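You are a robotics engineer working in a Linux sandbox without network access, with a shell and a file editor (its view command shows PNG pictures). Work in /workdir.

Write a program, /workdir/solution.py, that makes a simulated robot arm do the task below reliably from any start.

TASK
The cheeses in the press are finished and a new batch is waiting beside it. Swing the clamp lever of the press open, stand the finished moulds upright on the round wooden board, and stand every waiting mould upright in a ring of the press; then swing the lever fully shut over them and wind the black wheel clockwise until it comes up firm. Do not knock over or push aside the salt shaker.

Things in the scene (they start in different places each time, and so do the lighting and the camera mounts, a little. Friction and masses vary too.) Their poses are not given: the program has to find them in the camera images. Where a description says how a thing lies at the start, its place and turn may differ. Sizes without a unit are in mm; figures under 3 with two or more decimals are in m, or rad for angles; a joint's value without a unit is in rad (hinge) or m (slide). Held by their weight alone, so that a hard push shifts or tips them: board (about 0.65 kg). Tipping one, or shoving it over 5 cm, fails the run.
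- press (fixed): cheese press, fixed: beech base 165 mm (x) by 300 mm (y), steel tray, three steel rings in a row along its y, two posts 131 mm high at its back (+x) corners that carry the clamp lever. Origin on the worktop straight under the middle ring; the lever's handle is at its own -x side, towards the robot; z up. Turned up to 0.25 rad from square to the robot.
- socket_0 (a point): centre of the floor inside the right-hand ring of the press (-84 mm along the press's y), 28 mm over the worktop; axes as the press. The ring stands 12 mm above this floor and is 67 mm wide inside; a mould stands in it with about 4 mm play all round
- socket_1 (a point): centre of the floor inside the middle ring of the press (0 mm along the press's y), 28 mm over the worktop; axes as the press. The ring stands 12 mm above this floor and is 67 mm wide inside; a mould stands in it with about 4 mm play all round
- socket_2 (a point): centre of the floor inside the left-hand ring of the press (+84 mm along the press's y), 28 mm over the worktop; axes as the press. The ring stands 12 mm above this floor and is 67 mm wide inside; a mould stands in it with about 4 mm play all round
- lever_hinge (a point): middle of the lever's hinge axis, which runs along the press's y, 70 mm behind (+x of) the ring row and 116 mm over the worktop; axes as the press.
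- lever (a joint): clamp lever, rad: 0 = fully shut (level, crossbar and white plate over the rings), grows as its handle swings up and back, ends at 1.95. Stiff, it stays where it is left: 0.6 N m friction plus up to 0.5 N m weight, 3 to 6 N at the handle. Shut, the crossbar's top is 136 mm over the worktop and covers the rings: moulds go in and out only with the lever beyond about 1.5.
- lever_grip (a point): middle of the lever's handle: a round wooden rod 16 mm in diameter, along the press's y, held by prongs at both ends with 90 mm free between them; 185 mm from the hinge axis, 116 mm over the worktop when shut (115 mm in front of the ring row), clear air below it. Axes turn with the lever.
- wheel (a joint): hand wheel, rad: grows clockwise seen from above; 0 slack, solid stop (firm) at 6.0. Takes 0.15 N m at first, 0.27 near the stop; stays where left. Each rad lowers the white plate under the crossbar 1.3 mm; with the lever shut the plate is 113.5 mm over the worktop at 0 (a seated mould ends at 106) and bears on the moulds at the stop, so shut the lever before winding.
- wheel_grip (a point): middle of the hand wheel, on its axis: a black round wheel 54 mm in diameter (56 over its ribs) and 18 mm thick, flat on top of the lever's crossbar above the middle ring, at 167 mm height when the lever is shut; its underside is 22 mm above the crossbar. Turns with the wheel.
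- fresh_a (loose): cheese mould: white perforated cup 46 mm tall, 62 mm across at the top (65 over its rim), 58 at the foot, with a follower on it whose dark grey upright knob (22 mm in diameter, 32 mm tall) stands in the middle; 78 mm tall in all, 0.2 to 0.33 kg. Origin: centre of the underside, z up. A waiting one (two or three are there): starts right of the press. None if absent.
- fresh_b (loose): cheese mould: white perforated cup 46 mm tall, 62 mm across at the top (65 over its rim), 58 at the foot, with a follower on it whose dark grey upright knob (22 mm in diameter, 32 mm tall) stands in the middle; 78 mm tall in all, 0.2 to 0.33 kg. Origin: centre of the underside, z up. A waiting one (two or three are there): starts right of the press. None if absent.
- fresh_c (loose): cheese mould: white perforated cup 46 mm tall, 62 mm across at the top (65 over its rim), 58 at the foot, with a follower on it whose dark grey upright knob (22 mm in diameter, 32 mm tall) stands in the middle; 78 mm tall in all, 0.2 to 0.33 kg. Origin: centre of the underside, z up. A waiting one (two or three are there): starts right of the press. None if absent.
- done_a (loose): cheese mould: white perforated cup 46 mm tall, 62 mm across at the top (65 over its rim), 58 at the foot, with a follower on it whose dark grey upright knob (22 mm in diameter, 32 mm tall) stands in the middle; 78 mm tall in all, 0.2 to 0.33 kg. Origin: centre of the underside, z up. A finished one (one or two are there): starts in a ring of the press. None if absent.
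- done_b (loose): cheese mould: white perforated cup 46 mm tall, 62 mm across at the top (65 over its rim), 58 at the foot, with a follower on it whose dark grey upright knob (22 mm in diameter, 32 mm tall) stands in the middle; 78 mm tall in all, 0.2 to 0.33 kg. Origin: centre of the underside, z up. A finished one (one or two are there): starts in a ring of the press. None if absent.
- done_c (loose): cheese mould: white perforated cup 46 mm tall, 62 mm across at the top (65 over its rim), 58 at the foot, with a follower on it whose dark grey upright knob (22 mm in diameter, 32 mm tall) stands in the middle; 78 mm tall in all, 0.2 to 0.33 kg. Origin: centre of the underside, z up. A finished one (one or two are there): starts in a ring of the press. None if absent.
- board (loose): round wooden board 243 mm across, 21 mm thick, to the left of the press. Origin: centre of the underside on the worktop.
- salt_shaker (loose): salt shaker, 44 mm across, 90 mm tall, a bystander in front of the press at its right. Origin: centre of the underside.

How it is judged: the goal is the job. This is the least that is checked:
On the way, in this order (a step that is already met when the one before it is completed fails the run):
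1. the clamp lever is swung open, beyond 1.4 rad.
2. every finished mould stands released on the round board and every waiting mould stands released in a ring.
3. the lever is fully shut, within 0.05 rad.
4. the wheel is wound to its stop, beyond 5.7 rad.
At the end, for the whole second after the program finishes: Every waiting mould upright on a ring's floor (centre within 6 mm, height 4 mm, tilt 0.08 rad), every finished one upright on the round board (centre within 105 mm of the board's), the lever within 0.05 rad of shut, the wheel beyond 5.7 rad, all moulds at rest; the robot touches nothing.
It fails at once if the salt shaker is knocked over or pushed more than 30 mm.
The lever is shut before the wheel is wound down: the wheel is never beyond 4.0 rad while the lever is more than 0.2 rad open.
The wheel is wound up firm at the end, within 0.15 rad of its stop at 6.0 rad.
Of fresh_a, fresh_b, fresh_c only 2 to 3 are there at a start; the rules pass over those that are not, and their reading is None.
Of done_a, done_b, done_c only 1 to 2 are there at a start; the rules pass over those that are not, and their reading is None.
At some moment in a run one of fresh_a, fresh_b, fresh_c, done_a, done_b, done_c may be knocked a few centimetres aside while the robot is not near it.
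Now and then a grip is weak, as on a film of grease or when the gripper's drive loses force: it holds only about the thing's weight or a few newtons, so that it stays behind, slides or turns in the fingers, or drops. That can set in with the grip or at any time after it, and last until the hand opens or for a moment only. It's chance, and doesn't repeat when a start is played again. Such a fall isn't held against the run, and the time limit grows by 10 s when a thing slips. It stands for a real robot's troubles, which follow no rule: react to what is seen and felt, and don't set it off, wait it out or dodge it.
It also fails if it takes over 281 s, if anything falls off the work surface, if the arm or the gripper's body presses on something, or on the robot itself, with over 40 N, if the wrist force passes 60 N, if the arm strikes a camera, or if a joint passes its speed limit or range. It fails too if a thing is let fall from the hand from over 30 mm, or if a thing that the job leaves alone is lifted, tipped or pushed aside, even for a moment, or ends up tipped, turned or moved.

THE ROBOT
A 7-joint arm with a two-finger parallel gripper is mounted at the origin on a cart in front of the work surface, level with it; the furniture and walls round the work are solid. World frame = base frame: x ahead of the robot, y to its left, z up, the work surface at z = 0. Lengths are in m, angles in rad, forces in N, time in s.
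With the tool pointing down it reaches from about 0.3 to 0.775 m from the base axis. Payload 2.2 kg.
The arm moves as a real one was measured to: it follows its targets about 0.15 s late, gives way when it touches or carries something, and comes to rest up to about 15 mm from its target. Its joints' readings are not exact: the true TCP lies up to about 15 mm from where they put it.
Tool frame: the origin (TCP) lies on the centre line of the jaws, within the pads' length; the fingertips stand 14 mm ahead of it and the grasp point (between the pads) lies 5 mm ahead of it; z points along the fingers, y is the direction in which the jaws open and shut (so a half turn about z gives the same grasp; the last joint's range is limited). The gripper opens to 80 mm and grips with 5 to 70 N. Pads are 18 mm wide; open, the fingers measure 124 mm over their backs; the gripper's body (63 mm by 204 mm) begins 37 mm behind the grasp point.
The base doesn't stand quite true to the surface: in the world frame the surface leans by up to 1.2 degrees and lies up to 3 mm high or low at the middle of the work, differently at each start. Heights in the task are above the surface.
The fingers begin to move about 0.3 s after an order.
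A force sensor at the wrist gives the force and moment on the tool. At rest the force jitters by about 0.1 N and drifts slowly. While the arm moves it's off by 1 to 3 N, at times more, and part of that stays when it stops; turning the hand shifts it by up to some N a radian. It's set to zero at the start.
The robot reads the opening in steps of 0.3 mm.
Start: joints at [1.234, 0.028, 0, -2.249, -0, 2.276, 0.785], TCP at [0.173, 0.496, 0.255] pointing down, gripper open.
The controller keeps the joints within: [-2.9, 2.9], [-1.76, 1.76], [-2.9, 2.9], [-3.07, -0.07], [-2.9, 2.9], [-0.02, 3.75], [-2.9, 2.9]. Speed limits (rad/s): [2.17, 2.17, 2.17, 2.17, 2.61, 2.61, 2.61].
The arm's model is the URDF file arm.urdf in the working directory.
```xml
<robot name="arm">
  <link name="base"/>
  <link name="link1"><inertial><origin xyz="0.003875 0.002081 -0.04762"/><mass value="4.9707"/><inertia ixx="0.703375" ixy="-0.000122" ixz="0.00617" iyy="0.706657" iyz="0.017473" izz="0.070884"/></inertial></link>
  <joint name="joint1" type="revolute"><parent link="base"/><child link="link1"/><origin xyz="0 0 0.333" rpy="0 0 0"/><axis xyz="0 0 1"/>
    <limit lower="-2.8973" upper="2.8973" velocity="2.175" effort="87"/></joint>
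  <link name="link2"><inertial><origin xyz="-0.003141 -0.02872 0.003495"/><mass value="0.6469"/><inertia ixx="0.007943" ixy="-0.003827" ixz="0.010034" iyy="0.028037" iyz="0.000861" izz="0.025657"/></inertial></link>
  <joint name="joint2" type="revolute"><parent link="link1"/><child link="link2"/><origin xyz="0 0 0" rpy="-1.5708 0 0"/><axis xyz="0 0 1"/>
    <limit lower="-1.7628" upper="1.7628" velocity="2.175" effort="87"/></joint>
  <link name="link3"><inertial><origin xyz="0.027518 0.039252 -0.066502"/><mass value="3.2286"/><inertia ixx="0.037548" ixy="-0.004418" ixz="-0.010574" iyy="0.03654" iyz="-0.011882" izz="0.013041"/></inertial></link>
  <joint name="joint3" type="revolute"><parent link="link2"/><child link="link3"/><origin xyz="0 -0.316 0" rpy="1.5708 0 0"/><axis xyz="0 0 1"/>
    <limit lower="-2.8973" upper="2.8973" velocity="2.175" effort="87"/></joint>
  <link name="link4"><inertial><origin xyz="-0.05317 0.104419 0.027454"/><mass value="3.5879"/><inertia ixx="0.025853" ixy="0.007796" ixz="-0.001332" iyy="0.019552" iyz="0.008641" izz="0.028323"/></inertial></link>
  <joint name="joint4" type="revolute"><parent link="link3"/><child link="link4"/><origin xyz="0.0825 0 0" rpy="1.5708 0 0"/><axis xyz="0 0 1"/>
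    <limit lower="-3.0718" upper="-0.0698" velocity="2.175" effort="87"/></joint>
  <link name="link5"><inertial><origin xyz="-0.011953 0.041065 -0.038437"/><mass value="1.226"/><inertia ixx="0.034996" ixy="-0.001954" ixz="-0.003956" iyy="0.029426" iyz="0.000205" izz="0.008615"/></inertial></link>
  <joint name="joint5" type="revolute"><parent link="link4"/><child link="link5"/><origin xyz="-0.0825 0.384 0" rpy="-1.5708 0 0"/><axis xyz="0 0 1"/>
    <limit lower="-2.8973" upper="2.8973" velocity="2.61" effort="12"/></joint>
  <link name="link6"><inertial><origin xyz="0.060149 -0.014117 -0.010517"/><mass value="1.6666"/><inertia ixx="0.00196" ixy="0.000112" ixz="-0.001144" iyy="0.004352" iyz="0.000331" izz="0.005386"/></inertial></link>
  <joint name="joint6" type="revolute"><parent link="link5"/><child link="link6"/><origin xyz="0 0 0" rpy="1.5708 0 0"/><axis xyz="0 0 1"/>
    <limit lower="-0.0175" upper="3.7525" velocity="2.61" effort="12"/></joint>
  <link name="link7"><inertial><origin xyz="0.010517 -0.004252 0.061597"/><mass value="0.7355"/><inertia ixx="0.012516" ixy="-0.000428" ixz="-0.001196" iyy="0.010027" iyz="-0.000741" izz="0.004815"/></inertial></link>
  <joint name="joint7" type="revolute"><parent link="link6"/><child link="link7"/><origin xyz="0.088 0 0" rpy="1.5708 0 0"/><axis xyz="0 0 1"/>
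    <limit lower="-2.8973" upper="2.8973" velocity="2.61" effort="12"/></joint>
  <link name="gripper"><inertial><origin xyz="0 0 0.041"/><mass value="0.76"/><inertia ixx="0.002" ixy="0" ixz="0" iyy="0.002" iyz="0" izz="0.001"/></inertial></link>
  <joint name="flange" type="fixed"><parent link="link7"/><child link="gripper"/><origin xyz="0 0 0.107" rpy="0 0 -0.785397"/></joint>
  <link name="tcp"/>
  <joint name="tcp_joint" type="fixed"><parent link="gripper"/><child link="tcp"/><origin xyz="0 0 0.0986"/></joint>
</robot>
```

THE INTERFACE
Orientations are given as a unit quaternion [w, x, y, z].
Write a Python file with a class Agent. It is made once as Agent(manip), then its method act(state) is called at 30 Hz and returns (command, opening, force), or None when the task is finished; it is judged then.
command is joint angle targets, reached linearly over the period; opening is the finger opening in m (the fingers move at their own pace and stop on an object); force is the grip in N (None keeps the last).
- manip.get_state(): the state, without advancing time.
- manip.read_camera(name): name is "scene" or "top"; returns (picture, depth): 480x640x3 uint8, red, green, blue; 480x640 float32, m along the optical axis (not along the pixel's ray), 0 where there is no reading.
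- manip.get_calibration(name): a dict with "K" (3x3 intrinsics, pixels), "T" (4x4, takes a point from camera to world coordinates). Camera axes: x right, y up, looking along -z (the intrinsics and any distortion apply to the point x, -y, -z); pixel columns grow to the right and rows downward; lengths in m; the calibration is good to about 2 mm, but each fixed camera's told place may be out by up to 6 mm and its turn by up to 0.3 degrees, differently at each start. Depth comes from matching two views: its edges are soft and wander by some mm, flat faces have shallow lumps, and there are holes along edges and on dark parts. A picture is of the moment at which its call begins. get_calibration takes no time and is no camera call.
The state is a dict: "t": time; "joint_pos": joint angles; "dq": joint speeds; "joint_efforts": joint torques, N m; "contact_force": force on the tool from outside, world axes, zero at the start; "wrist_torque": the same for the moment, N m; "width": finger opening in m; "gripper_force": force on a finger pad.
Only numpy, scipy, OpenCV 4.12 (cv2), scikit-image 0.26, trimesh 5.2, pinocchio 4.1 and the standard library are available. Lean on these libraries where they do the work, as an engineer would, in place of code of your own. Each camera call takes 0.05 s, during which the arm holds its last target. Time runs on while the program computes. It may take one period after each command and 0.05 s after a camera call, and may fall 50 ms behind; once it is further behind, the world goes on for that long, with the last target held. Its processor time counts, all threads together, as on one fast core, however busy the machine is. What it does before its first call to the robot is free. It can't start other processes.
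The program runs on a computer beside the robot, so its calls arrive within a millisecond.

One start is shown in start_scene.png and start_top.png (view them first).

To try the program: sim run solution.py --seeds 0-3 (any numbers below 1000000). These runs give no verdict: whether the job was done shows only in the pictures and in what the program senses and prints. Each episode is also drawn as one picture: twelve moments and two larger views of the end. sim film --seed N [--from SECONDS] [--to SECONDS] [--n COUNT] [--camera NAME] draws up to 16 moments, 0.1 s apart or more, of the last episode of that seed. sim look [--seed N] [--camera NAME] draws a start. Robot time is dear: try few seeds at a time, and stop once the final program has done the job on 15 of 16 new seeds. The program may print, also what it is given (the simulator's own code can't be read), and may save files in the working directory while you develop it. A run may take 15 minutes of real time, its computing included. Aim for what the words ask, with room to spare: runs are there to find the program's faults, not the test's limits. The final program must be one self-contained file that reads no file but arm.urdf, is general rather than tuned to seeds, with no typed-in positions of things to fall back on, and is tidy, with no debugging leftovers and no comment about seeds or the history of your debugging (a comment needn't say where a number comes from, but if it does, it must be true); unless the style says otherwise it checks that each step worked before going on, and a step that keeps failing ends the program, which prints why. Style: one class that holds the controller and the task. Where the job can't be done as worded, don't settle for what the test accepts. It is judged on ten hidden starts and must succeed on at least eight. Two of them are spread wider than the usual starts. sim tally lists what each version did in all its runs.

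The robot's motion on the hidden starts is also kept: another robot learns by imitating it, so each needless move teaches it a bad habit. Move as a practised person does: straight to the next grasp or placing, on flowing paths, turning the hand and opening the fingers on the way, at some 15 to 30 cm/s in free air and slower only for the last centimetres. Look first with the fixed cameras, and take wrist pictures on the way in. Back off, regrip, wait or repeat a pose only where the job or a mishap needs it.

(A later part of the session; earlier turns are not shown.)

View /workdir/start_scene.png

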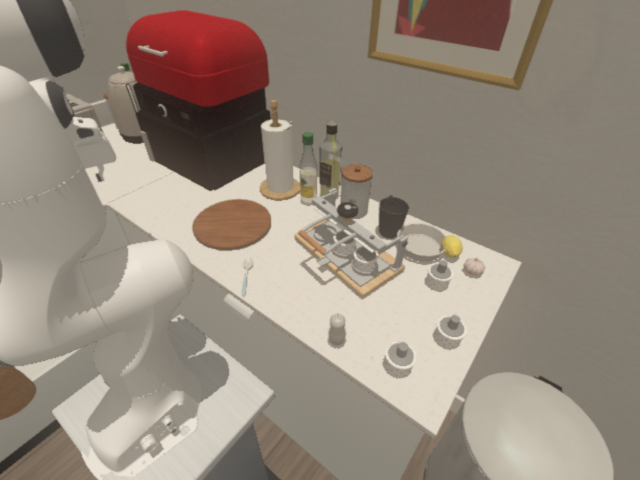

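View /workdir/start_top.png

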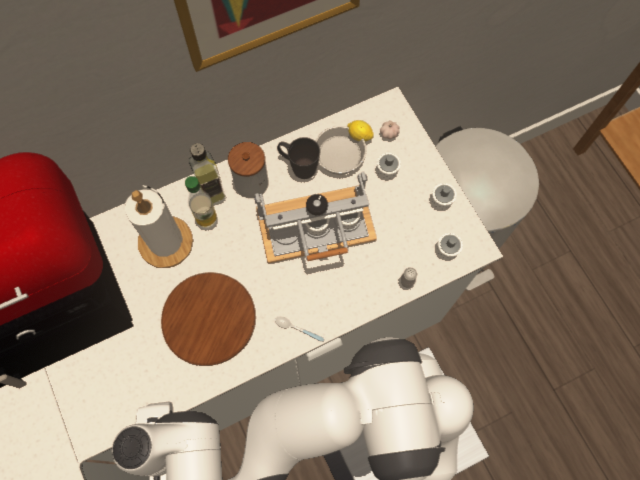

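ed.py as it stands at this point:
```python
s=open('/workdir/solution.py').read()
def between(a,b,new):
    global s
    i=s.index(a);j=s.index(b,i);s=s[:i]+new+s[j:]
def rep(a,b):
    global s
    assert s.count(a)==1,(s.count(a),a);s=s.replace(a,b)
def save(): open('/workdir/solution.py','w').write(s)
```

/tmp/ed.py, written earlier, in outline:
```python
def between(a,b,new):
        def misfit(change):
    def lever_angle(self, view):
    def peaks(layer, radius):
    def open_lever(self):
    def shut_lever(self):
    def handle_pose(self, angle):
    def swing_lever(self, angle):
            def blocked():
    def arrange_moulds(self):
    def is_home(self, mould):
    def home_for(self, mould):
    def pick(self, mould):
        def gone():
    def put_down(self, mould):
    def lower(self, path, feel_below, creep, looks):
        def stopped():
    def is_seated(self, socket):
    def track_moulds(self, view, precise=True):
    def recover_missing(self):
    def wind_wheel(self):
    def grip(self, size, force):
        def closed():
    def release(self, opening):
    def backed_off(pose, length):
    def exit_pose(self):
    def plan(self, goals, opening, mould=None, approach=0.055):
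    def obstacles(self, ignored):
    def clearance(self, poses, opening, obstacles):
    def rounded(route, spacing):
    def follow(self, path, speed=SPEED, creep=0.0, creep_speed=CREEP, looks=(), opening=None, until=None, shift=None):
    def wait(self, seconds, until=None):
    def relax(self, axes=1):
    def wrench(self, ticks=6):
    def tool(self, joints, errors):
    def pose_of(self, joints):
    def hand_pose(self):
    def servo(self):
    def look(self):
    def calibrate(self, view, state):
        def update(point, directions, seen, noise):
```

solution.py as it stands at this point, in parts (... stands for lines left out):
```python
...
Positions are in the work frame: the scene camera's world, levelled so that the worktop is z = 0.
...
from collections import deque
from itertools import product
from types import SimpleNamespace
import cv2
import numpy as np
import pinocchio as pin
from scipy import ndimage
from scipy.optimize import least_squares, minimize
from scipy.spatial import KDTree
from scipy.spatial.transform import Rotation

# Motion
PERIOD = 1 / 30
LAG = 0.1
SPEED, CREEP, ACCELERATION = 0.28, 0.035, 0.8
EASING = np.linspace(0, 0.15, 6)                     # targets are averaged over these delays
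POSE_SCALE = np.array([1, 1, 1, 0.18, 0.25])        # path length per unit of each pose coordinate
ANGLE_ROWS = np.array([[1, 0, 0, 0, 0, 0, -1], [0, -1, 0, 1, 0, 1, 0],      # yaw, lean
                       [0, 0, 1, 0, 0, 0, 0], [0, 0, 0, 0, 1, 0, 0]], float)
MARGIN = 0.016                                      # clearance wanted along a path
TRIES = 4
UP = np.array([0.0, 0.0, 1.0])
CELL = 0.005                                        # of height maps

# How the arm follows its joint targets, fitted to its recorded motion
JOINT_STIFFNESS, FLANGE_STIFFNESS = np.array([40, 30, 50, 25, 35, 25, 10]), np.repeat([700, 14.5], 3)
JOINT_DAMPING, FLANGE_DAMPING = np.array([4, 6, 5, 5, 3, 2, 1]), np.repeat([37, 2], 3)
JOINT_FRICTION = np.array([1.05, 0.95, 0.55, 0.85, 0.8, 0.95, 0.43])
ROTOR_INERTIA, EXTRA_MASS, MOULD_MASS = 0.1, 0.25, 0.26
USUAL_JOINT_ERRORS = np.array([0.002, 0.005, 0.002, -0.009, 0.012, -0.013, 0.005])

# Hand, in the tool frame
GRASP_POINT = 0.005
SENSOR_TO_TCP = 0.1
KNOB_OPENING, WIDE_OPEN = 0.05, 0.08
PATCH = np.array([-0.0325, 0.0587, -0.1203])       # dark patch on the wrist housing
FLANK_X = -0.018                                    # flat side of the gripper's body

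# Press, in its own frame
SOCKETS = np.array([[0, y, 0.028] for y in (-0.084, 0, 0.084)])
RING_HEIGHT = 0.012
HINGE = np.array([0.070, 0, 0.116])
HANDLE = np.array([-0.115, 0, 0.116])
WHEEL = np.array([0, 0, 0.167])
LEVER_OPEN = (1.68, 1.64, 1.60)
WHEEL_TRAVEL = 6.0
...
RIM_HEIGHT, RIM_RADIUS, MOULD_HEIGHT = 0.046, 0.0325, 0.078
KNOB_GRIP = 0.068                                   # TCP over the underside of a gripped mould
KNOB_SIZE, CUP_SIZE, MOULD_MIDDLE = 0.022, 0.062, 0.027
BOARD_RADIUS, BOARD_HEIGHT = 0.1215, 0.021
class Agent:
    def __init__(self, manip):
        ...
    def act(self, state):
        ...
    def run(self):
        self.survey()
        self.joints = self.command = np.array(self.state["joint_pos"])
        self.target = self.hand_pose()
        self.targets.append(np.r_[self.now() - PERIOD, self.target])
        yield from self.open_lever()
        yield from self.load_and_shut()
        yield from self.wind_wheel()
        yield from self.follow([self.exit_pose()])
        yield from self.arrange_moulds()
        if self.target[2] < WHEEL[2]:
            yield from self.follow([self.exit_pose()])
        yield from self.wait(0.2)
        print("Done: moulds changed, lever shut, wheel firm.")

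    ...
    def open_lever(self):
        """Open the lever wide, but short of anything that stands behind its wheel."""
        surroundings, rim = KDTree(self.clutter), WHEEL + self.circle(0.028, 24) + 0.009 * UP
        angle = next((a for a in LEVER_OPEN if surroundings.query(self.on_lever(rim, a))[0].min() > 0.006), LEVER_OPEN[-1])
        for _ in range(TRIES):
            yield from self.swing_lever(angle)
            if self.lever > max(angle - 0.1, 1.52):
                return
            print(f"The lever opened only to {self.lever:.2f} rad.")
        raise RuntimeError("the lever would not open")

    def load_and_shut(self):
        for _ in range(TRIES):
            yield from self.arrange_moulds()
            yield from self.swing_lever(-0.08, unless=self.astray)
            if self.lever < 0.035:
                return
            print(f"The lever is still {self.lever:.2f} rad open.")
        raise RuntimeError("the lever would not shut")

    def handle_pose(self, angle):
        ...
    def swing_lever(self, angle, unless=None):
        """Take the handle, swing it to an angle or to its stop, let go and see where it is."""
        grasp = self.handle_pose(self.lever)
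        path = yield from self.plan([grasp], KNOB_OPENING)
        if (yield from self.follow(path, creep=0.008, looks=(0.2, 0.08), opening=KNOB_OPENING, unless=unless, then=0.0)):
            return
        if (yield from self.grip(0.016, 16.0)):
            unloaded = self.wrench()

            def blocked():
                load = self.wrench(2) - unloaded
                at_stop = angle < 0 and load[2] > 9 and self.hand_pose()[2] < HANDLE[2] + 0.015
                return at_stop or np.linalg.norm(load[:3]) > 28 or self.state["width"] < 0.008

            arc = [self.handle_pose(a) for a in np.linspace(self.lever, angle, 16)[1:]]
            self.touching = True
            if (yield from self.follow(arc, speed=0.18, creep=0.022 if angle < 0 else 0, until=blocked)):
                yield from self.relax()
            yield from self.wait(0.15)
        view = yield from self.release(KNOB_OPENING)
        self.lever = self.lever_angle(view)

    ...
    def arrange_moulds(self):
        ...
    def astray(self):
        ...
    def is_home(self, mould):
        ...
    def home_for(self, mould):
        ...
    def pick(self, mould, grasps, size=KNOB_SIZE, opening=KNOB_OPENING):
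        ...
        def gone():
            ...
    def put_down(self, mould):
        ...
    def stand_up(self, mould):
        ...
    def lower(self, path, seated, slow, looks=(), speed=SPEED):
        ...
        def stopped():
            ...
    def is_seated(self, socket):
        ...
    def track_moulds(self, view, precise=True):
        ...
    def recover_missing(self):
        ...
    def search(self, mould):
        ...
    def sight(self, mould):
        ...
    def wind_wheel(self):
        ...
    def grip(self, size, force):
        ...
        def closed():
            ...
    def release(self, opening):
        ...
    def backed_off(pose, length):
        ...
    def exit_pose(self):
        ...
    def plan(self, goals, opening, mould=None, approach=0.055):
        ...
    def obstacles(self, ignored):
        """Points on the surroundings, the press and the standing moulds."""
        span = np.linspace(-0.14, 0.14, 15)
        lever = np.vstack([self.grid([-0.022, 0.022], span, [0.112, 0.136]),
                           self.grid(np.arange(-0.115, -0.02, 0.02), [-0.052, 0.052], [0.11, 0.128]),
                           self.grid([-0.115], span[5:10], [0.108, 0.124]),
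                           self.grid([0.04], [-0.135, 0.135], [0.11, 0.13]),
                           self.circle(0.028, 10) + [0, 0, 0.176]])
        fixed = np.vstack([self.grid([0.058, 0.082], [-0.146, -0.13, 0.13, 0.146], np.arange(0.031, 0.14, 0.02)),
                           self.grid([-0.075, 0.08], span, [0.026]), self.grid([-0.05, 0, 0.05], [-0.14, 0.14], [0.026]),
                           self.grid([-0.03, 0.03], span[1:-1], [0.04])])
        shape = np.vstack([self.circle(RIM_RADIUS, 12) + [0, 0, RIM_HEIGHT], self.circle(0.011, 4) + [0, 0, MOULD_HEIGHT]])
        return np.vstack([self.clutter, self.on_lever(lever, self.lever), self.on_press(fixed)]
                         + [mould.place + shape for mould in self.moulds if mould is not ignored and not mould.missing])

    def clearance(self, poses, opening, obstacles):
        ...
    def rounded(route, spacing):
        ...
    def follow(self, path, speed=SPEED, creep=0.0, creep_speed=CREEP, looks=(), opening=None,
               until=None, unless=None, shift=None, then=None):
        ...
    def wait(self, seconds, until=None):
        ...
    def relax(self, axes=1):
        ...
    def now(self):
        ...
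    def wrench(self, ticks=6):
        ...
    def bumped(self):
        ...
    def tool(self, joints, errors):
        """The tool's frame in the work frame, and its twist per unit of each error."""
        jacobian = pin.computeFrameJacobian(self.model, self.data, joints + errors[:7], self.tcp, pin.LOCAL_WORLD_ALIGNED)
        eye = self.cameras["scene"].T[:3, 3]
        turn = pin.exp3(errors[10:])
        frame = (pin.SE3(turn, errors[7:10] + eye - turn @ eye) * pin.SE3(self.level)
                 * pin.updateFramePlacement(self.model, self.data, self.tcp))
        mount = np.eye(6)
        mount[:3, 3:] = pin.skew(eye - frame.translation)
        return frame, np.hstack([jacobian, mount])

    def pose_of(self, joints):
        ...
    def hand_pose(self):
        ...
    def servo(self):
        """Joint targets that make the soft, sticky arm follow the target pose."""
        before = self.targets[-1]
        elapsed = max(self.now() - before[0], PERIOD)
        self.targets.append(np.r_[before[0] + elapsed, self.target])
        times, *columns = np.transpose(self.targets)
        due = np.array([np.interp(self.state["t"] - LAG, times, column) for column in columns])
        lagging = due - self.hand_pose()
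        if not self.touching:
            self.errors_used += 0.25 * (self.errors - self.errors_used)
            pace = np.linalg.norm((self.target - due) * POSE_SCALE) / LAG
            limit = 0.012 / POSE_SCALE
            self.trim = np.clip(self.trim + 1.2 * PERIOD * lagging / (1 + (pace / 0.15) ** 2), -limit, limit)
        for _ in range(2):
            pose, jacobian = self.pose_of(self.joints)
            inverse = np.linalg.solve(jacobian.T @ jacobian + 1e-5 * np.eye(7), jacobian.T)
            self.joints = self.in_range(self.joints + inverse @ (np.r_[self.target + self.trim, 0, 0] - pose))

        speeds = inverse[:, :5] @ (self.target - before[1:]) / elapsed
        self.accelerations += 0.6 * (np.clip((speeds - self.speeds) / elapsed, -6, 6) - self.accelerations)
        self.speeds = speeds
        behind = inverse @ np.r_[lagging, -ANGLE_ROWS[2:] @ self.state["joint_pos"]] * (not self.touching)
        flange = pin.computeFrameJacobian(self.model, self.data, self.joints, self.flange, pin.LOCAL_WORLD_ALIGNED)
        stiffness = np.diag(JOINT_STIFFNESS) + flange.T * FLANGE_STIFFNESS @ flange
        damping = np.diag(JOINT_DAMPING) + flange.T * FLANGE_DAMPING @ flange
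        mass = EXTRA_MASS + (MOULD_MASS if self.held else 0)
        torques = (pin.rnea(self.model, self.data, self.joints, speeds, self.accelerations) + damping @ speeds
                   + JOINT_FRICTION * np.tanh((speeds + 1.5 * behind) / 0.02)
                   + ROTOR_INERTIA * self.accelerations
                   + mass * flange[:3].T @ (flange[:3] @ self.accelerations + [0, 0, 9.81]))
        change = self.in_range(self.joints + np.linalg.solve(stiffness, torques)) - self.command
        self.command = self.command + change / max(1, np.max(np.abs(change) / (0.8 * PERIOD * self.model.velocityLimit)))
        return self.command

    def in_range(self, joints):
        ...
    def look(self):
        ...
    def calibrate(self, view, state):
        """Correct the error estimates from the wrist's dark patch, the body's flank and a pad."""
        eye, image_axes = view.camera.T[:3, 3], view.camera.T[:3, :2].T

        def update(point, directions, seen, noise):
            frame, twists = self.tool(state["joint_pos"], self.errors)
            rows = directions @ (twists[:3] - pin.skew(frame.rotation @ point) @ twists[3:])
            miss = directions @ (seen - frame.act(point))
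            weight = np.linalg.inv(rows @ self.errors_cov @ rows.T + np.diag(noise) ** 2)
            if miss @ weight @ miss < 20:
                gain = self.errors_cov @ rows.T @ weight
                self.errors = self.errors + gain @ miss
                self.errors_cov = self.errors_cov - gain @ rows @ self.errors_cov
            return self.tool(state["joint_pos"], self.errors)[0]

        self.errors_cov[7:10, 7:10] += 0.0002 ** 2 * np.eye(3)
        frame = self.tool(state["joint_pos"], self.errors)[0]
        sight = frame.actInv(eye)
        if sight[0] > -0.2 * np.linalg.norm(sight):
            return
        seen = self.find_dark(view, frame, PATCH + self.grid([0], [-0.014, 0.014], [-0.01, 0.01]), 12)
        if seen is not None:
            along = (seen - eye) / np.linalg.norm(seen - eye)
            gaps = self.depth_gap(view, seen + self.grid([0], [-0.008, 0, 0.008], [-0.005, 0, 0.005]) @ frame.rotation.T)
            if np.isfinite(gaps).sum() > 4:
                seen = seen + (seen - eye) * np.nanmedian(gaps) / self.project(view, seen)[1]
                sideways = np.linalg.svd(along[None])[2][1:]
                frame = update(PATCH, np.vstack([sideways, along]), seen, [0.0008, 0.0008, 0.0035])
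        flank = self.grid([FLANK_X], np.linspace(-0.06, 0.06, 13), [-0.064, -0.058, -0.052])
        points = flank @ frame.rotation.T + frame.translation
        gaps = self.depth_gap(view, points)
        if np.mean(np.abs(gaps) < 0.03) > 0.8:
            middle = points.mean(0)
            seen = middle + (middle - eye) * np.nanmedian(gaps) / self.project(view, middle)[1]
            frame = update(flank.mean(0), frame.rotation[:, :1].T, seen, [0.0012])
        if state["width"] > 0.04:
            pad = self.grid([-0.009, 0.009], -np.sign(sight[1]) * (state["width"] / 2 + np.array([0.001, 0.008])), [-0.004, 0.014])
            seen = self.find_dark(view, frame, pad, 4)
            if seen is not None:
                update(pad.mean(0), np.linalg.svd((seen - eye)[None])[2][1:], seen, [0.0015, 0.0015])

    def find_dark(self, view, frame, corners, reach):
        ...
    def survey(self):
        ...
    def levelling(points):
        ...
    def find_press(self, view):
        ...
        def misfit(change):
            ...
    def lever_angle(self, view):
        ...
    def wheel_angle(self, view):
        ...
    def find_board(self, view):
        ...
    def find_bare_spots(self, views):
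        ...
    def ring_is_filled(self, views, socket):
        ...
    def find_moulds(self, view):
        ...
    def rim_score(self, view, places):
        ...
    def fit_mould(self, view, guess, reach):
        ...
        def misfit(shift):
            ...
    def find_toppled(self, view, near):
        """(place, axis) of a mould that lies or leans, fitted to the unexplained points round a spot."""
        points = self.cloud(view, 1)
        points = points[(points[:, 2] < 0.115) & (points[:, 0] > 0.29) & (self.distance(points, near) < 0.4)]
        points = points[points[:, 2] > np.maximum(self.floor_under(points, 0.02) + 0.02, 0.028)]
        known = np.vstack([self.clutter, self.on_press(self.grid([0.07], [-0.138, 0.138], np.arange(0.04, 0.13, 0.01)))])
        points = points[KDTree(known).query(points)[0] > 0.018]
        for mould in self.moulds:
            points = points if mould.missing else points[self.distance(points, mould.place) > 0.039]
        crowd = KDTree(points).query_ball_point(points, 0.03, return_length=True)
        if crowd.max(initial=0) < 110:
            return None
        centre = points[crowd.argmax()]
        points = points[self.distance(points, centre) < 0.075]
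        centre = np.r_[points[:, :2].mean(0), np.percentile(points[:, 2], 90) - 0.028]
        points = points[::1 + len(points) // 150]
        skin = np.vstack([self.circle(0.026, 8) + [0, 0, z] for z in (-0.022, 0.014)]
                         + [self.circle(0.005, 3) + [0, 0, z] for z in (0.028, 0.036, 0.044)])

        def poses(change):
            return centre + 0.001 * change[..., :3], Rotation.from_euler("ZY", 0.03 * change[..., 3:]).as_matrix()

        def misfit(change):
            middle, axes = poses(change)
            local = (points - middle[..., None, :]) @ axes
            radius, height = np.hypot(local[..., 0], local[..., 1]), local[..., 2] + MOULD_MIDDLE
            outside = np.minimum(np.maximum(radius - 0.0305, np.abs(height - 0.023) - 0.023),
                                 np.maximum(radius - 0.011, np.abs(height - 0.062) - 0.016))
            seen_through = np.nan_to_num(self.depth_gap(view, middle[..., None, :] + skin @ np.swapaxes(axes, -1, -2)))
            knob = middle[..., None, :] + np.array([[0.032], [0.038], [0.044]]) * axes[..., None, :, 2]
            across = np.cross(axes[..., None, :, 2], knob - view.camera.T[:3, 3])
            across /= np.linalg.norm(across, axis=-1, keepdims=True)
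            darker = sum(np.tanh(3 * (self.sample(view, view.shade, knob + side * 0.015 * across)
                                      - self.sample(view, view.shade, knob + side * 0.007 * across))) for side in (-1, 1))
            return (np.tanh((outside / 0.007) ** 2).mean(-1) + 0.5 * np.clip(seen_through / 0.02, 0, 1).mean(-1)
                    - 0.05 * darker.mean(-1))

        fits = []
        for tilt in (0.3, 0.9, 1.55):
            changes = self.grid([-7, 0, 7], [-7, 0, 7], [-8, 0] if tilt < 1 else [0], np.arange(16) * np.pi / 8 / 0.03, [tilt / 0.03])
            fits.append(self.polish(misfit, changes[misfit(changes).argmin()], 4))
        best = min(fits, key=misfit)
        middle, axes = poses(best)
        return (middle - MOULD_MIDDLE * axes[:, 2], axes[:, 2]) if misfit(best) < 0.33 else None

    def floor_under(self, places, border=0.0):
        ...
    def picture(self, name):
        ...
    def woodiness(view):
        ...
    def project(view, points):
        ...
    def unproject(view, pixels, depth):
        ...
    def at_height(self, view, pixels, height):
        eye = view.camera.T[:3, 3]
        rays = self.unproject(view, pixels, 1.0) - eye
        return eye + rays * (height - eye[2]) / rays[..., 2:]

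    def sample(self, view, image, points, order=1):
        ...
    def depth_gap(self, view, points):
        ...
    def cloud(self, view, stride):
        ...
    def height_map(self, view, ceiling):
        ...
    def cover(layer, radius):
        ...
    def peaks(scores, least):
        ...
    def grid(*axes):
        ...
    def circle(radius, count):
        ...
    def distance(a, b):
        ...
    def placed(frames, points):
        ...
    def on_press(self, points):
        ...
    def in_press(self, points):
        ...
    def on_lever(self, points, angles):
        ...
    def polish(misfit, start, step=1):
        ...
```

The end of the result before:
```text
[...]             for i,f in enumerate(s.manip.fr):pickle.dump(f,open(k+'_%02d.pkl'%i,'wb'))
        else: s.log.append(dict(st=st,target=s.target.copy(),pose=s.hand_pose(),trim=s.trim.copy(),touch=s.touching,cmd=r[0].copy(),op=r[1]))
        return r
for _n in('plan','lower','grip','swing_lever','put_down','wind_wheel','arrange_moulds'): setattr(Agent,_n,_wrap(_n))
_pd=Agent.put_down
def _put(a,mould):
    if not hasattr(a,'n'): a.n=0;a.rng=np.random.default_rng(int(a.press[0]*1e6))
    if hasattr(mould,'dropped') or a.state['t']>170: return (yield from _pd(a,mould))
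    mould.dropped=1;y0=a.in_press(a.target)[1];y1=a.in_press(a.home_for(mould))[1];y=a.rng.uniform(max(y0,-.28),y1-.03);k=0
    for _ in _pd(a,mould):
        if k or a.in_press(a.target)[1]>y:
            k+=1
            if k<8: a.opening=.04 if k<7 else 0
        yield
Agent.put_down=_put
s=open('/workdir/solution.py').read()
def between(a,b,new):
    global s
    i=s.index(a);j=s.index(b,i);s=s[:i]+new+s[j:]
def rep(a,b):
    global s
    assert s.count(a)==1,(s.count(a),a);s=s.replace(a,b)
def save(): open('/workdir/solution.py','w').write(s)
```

```bash
cd /workdir && sed -n 262,278p solution.py; awk 'length>120{print FNR": "length}' solution.py
```

```text
                continue
            if not mould.fresh or high < RING_HEIGHT / 2 or self.is_seated(home):
                break
            # The moment tells on which side the mould has come down on the ring.
            print("A mould met the edge of its ring.")
            contact = np.array([-load[4], load[3]]) - load[:2] * (SENSOR_TO_TCP + KNOB_GRIP)
            seated[:2] -= 0.004 * contact / np.linalg.norm(contact)
            above = np.r_[self.target[:2], pose[2] + 0.006, seated[3:]]
            yield from self.follow([above, np.r_[seated[:2], above[2:]]])
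            yield from self.wait(0.3)
            path, looks = [], ()
        else:
            mould.missing = True
        mould.place = np.r_[pose[:2], self.floor_under(pose)] if mould.missing else home
        self.held = None
        yield from self.release(KNOB_OPENING)

126: 123
153: 121
518: 121
520: 123
629: 122
677: 121
717: 121
730: 131
960: 121
988: 122
994: 134
1004: 121
```

```bash
cd /workdir && cp solution.py old/sol_pre_tidy.py && cat > /tmp/e.py <<'EOF'
import sys; sys.path.insert(0,'/workdir')
from ed import *
rep("eye, image_axes = view.camera.T[:3, 3], view.camera.T[:3, :2].T","eye = view.camera.T[:3, 3]")
rep("USUAL_JOINT_ERRORS = np","\n# First guess at the offsets of the joint readings, fitted to pictures of the hand\nUSUAL_JOINT_ERRORS = np")
rep("EASING = np.linspace(0, 0.15, 6)                     #","EASING = np.linspace(0, 0.15, 6)                    #")
rep("-0.1203])       #","-0.1203])        #")
rep("""        angle = next((a for a in LEVER_OPEN if surroundings.query(self.on_lever(rim, a))[0].min() > 0.006), LEVER_OPEN[-1])
""","""        clear = [angle for angle in LEVER_OPEN if surroundings.query(self.on_lever(rim, angle))[0].min() > 0.006]
        angle = max(clear, default=min(LEVER_OPEN))
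""")
rep("""            print(f"The lever is still {self.lever:.2f} rad open.")
""","""            print("A mould has left its place." if self.astray() else f"The lever is still {self.lever:.2f} rad open.")
""")
rep("""        if (yield from self.follow(path, creep=0.008, looks=(0.2, 0.08), opening=KNOB_OPENING, unless=unless, then=0.0)):
""","""        if (yield from self.follow(path, creep=0.008, looks=(0.2, 0.08), opening=KNOB_OPENING,
                                   unless=unless, then=0.0)):
""")
rep("""                           self.grid([-0.075, 0.08], span, [0.026]), self.grid([-0.05, 0, 0.05], [-0.14, 0.14], [0.026]),
""","""                           self.grid([-0.075, 0.08], span, [0.026]),
                           self.grid([-0.05, 0, 0.05], [-0.14, 0.14], [0.026]),
""")
rep("self.circle(RIM_RADIUS, 12) + [0, 0, RIM_HEIGHT], self.circle(0.011, 4) + [0, 0, MOULD_HEIGHT]])","self.circle(RIM_RADIUS, 12) + RIM_HEIGHT * UP, self.circle(0.011, 4) + MOULD_HEIGHT * UP])")
rep("joints + errors[:7], self.tcp, pin.LOCAL_WORLD_ALIGNED)","joints + errors[:7], self.tcp,\n                                            pin.LOCAL_WORLD_ALIGNED)")
rep("""        self.command = self.command + change / max(1, np.max(np.abs(change) / (0.8 * PERIOD * self.model.velocityLimit)))
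""","""        allowed = 0.8 * PERIOD * self.model.velocityLimit
        self.command = self.command + change / max(1, np.max(np.abs(change) / allowed))
""")
rep("""            gaps = self.depth_gap(view, seen + self.grid([0], [-0.008, 0, 0.008], [-0.005, 0, 0.005]) @ frame.rotation.T)
""","""            around = self.grid([0], [-0.008, 0, 0.008], [-0.005, 0, 0.005]) @ frame.rotation.T
            gaps = self.depth_gap(view, seen + around)
""")
rep("""            pad = self.grid([-0.009, 0.009], -np.sign(sight[1]) * (state["width"] / 2 + np.array([0.001, 0.008])), [-0.004, 0.014])
""","""            across = -np.sign(sight[1]) * (state["width"] / 2 + np.array([0.001, 0.008]))
            pad = self.grid([-0.009, 0.009], across, [-0.004, 0.014])
""")
rep("""        known = np.vstack([self.clutter, self.on_press(self.grid([0.07], [-0.138, 0.138], np.arange(0.04, 0.13, 0.01)))])
        points = points[KDTree(known).query(points)[0] > 0.018]
""","""        posts = self.on_press(self.grid([0.07], [-0.138, 0.138], np.arange(0.04, 0.13, 0.01)))
        points = points[KDTree(np.vstack([self.clutter, posts])).query(points)[0] > 0.018]
""")
rep("""knob + side * 0.007 * across))) for side in (-1, 1))""","""knob + side * 0.007 * across)))
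                         for side in (-1, 1))""")
rep("""            changes = self.grid([-7, 0, 7], [-7, 0, 7], [-8, 0] if tilt < 1 else [0], np.arange(16) * np.pi / 8 / 0.03, [tilt / 0.03])
""","""            changes = self.grid([-7, 0, 7], [-7, 0, 7], [-8, 0] if tilt < 1 else [0],
                                np.arange(16) * np.pi / 8 / 0.03, [tilt / 0.03])
""")
rep("""        yield from self.follow([self.exit_pose()])
        yield from self.arrange_moulds()
        if self.target""","""        yield from self.follow([self.exit_pose()])
        if self.lever_angle((yield from self.look())) > 0.05:
            raise RuntimeError("the lever has risen during the winding")
        yield from self.arrange_moulds()
        if self.target""")
save()
EOF
python /tmp/e.py; python -m pyflakes solution.py; awk 'length>120{print FNR": "length}' solution.py; cat solution.py dbg_tail.py > dev.py; rm -f data/r*_[0-9][0-9].pkl.tmp; df -h . | tail -1; export OMP_NUM_THREADS=1 OPENBLAS_NUM_THREADS=1; sim run dev.py --seeds 20-23
```

```text
1017: 121
/dev/vda        252G  3.5G   78G   5% /
seed 20: ran (46.83 s, 0.21 s of it while the program computed)
  peaks (forces smoothed over 0.04 s; joint_speed as a share of its limit): {'wrist_N': 16.04, 'joint_speed': 0.61}
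  printed:
    3.7 grip (True, 15.8, 'err', ([ 0.5, -0.2,  0.6, -4.4,  1.2]), ([ 0.4, -0.3, -0.1]))
    6.4 swing_lever (float64(1.65), ([ 639.6,   16. ,  303.6, 1576.6,  -14.4]))
    9.9 grip (True, 21.2, 'err', ([0.7, 0.7, 0.6, 7.1, 3.7]), ([ 0.9, -0.1,  1.4]))
    12.2 lower (([ -1.6,  -2. ,   7.8, -42.8,  35.9,   1.4]), 'rel', ([0.4, 0.1, 0.2]))
    12.8 put_down [-107.6  319.4   21. ]
    16.4 grip (True, 21.2, 'err', ([ 0.9, -0.8,  0.1, -4.9,  3.5]), ([ 0.9, -0.6,  1.3]))
    19.3 lower (([ -2.1,  -1.5,   6.8, -18.1,  42.8,   1. ]), 'rel', ([-0.6,  0.3, -0.2]))
    19.8 put_down [ 0. 84. 28.]
    23.2 grip (True, 21.2, 'err', ([ 0.6, -1.1, -0.6, -4.3,  1.2]), ([ 0.9, -0.6,  0.7]))
    25.9 lower (([ -1.1,  -1.1,   2.8, -15.9,  26.2,   0.6]), 'rel', ([-0.6,  0.5, -0.8]))
    26.5 put_down [ -0. -84.  28.]
    26.5 arrange_moulds [([0., 0., 0.]), ([ -0., -84.,  28.]), ([ 0., 84., 28.])]
    29.9 grip (True, 15.8, 'err', ([ 0.8,  0.9,  1.6, -3.8,  1.2]), ([ 2.4,  0.3, -0. ]))
    33.1 swing_lever (float64(0.01), ([ 436.4,   18.1,  117.1, 1595.7,  444.5]))
    35.4 grip (True, 53.1, 'err', ([ 0.9,  0.4,  0.3, -1. ,  3.7]), ([1.3, 0.2, 0.5]))
    41.4 grip (True, 53.1, 'err', ([ 0.9, -0.3, -1.2, -4.3,  1.2]), ([ 0.7, -0.9, -0.6]))
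    44.5 wind_wheel 6.014068813321981
    45.2 arrange_moulds [([0., 0., 0.]), ([ -0., -84.,  28.]), ([ 0., 84., 28.])]
    Done: moulds changed, lever shut, wheel firm.
    data/r-0.0340 23 pictures; errors [  1.6   4.5  -0.2  -2.7   9.7 -16.8   1.5  -1.5  -0.9   3.7  -2.6  -0.6   0.3]
seed 21: stopped at 16.97 s: the arm or the gripper's body pressed on something with over 40 N (arm wrist1 on lever_c7) (16.97 s, 0.23 s of it while the program computed)
  peaks (forces smoothed over 0.04 s; joint_speed as a share of its limit): {'wrist_N': 10.08, 'joint_speed': 0.61}
  printed:
    3.7 grip (True, 16.1, 'err', ([-0.4, -0.2, -0.2, -2.3, -0.1]), ([-0.1,  0.4, -0.8]))
    6.5 swing_lever (float64(1.69), ([ 664.7,   13.8,  303.7, 1359.5,  -11.1]))
    9.8 grip (True, 21.2, 'err', ([-0. , -0.4,  1.2,  5.7,  3. ]), ([ 0.2, -0.1,  1.1]))
    12.4 lower (([ -0.7,  -2.8,   8.2, -37.7,  20.6,   0.1]), 'rel', ([ 0.5, -0.2, -1.9]))
    12.9 put_down [-228.8  270.8   21. ]
seed 22: ran (53.82 s, 0.22 s of it while the program computed)
  peaks (forces smoothed over 0.04 s; joint_speed as a share of its limit): {'wrist_N': 15.7, 'joint_speed': 0.6}
  printed:
    3.8 grip (True, 15.8, 'err', ([-0.4, -0.1,  0.3, -4.6, -0. ]), ([ 1.1, -0.7, -0.6]))
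    6.5 swing_lever (float64(1.67), ([ 640.1,   10.4,  303.5, 1659.3,  -13. ]))
    9.8 grip (True, 21.2, 'err', ([ 0.7, -0.7,  1.1,  4.9,  3.9]), ([-0.3,  0. ,  1.9]))
    12.4 lower (([ -1.3,  -2.5,   6.3, -45.9,  15.4,   2.3]), 'rel', ([-0.1,  0.4, -0.6]))
    12.9 put_down [-106.3  391.2   21. ]
    16.3 grip (True, 21.2, 'err', ([ 0.8, -0.2,  0. , -4.9,  3.4]), ([-0.2,  0. ,  1.4]))
    19.2 lower (([ -2. ,  -2.2,   8.2, -34.5,  34.2,   2.1]), 'rel', ([ 0.4,  0.6, -0.4]))
    19.8 put_down [-112.1  311.4   21. ]
    23.8 grip (True, 21.2, 'err', ([ 0.8, -1.1,  0.2, -3.6,  3.5]), ([-0.2,  0. ,  1.6]))
    26.9 lower (([ -0.3,  -1.9,   4.5, -18.6,  14.5,   0.9]), 'rel', ([-0.3,  0.4, -0.4]))
    27.5 put_down [-0. 84. 28.]
    30.7 grip (True, 21.2, 'err', ([ 1. , -0.3,  0.5, -3.5,  2.4]), ([0. , 0.3, 1.7]))
    33.3 lower (([ -1.8,  -1.2,   6.6, -11.3,  29.6,   0.7]), 'rel', ([-0.9, -0.2, -0.4]))
    33.9 put_down [  0. -84.  28.]
    33.9 arrange_moulds [([  0., -40.,   0.]), ([ 0., 40.,  0.]), ([-0., 84., 28.]), ([  0., -84.,  28.])]
    37.4 grip (True, 15.8, 'err', ([ 0.4,  0.4,  1. , -3.7, -1.8]), ([ 0.8, -0.1,  0.3]))
    40.5 swing_lever (float64(0.01), ([ 436.8,   -2.7,  116.7, 1639.7,  445.9]))
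    42.9 grip (True, 52.8, 'err', ([ 1. , -0.7,  0.1,  3.7,  3.7]), ([1.7, 0.1, 0.7]))
    48.9 grip (True, 53.1, 'err', ([ 0.9,  0.5,  0.4, -5.1,  3.9]), ([1.7, 0.8, 0.7]))
    51.5 wind_wheel 5.994984960058269
    52.2 arrange_moulds [([  0., -40.,   0.]), ([ 0., 40.,  0.]), ([-0., 84., 28.]), ([  0., -84.,  28.])]
    Done: moulds changed, lever shut, wheel firm.
    data/r-0.0044 26 pictures; errors [  0.9   7.3   1.2  -4.8  15.  -16.7   5.8  -2.1   2.4  -2.    0.7   1.1   0.4]
seed 23: ran (55.44 s, 0.17 s of it while the program computed)
  peaks (forces smoothed over 0.04 s; joint_speed as a share of its limit): {'wrist_N': 15.57, 'joint_speed': 0.6}
  printed:
    3.6 grip (True, 15.8, 'err', ([-0.1, -0.4,  0.6, -3.2,  0.5]), ([ 1. , -0.9,  0.2]))
    6.3 swing_lever (float64(1.69), ([ 657.8,   15.4,  303.9, 1378.6,  -11.9]))
    9.6 grip (True, 21.2, 'err', ([0.5, 0.2, 1.2, 6.8, 3.5]), ([-0.8, -1.3,  1. ]))
    12.3 lower (([ -0.4,  -0.9,   4.9, -21.2,   3.8,   2. ]), 'rel', ([ 0.2,  0.3, -0.9]))
    12.8 put_down [-202.8  301.5   21. ]
    16.8 grip (True, 21.2, 'err', ([ 0.7, -1.7, -0.7, -5.6,  1.6]), ([-0.3, -1. ,  0.5]))
    20.3 lower (([ -1.8,  -1.2,   5.6, -13.4,  23.9,   0.7]), 'rel', ([ 0. ,  0.6, -0.9]))
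    20.8 put_down [ 0. 84. 28.]
    24.1 grip (True, 21.2, 'err', ([ 0.5, -0.9,  0.7, -4.3,  3.2]), ([-0.7, -1.5,  1. ]))
    27.1 lower (([ -0.5,  -1.3,   2.9, -12.3,  12.6,   2.3]), 'rel', ([-0.4,  0.3, -0.9]))
    27.6 put_down [ 0.  0. 28.]
    30.6 grip (True, 21.2, 'err', ([ 0.7, -0.5,  0.1, -4.1,  1.5]), ([-0.8, -1.1,  1.2]))
    33.3 lower (([ -0.6,  -2.1,   3.4, -11.4,  15.8,   0.5]), 'rel', ([-0.5,  0. , -0.5]))
    33.9 put_down [ -0. -84.  28.]
    33.9 arrange_moulds [([0., 0., 0.]), ([ 0.,  0., 28.]), ([ -0., -84.,  28.]), ([ 0., 84., 28.])]
    35.9 swing_lever (float64(1.69), ([627.6,  -3.5, 345.9, 864.1,   0.4]))
    A mould has left its place.
    36.1 arrange_moulds [([-39.1, -56.2,  -0. ]), ([ 0.,  0., 28.]), ([ -0., -84.,  28.]), ([ 0., 84., 28.])]
    38.3 grip (True, 15.8, 'err', ([-0.6,  0.4,  1.2, -0.2, -1.4]), ([-0.8,  0.4,  0.9]))
    41.6 swing_lever (float64(-0.01), ([ 459.2,   57.9,  111.8, 1394. ,  446.6]))
    44.0 grip (True, 52.8, 'err', ([-0.4, -0.1,  0.1, -4.6, -1.1]), ([-1.4, -0.3,  0.6]))
    50.0 grip (True, 53.1, 'err', ([ 0.1, -0.1, -0.7, -3.9,  0.4]), ([-0.7,  0.5, -0.1]))
    53.1 wind_wheel 5.9940038023619095
    53.8 arrange_moulds [([-39.1, -56.2,  -0. ]), ([ 0.,  0., 28.]), ([ -0., -84.,  28.]), ([ 0., 84., 28.])]
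    Done: moulds changed, lever shut, wheel firm.
    data/r-0.0490 30 pictures; errors [  1.5   7.    2.4  -3.1  10.4 -12.8   5.3  -2.    0.8   0.1   1.   -1.5   0.4]
seed 20 drawn, picture: /workdir/pics/film_30_20.png
seed 21 drawn, picture: /workdir/pics/film_30_21.png
seed 22 drawn, picture: /workdir/pics/film_30_22.png
seed 23 drawn, picture: /workdir/pics/film_30_23.png
4 run
```

```bash
cd /workdir && sim film --seed 21 --from 13 --to 17 --n 12; sim film --seed 21 --from 14.5 --to 17 --n 6 --camera top; sim film --help | head -30
```

View /workdir/pics/film_30_21.png

```text
picture: /workdir/pics/part_0_21.png
picture: /workdir/pics/part_1_21.png
usage: sim film [-h] [--seed SEED] [--from START] [--to STOP] [--n N]
                [--camera CAMERA]

options:
  -h, --help       show this help message and exit
  --seed SEED
  --from START
  --to STOP
  --n N
  --camera CAMERA
```

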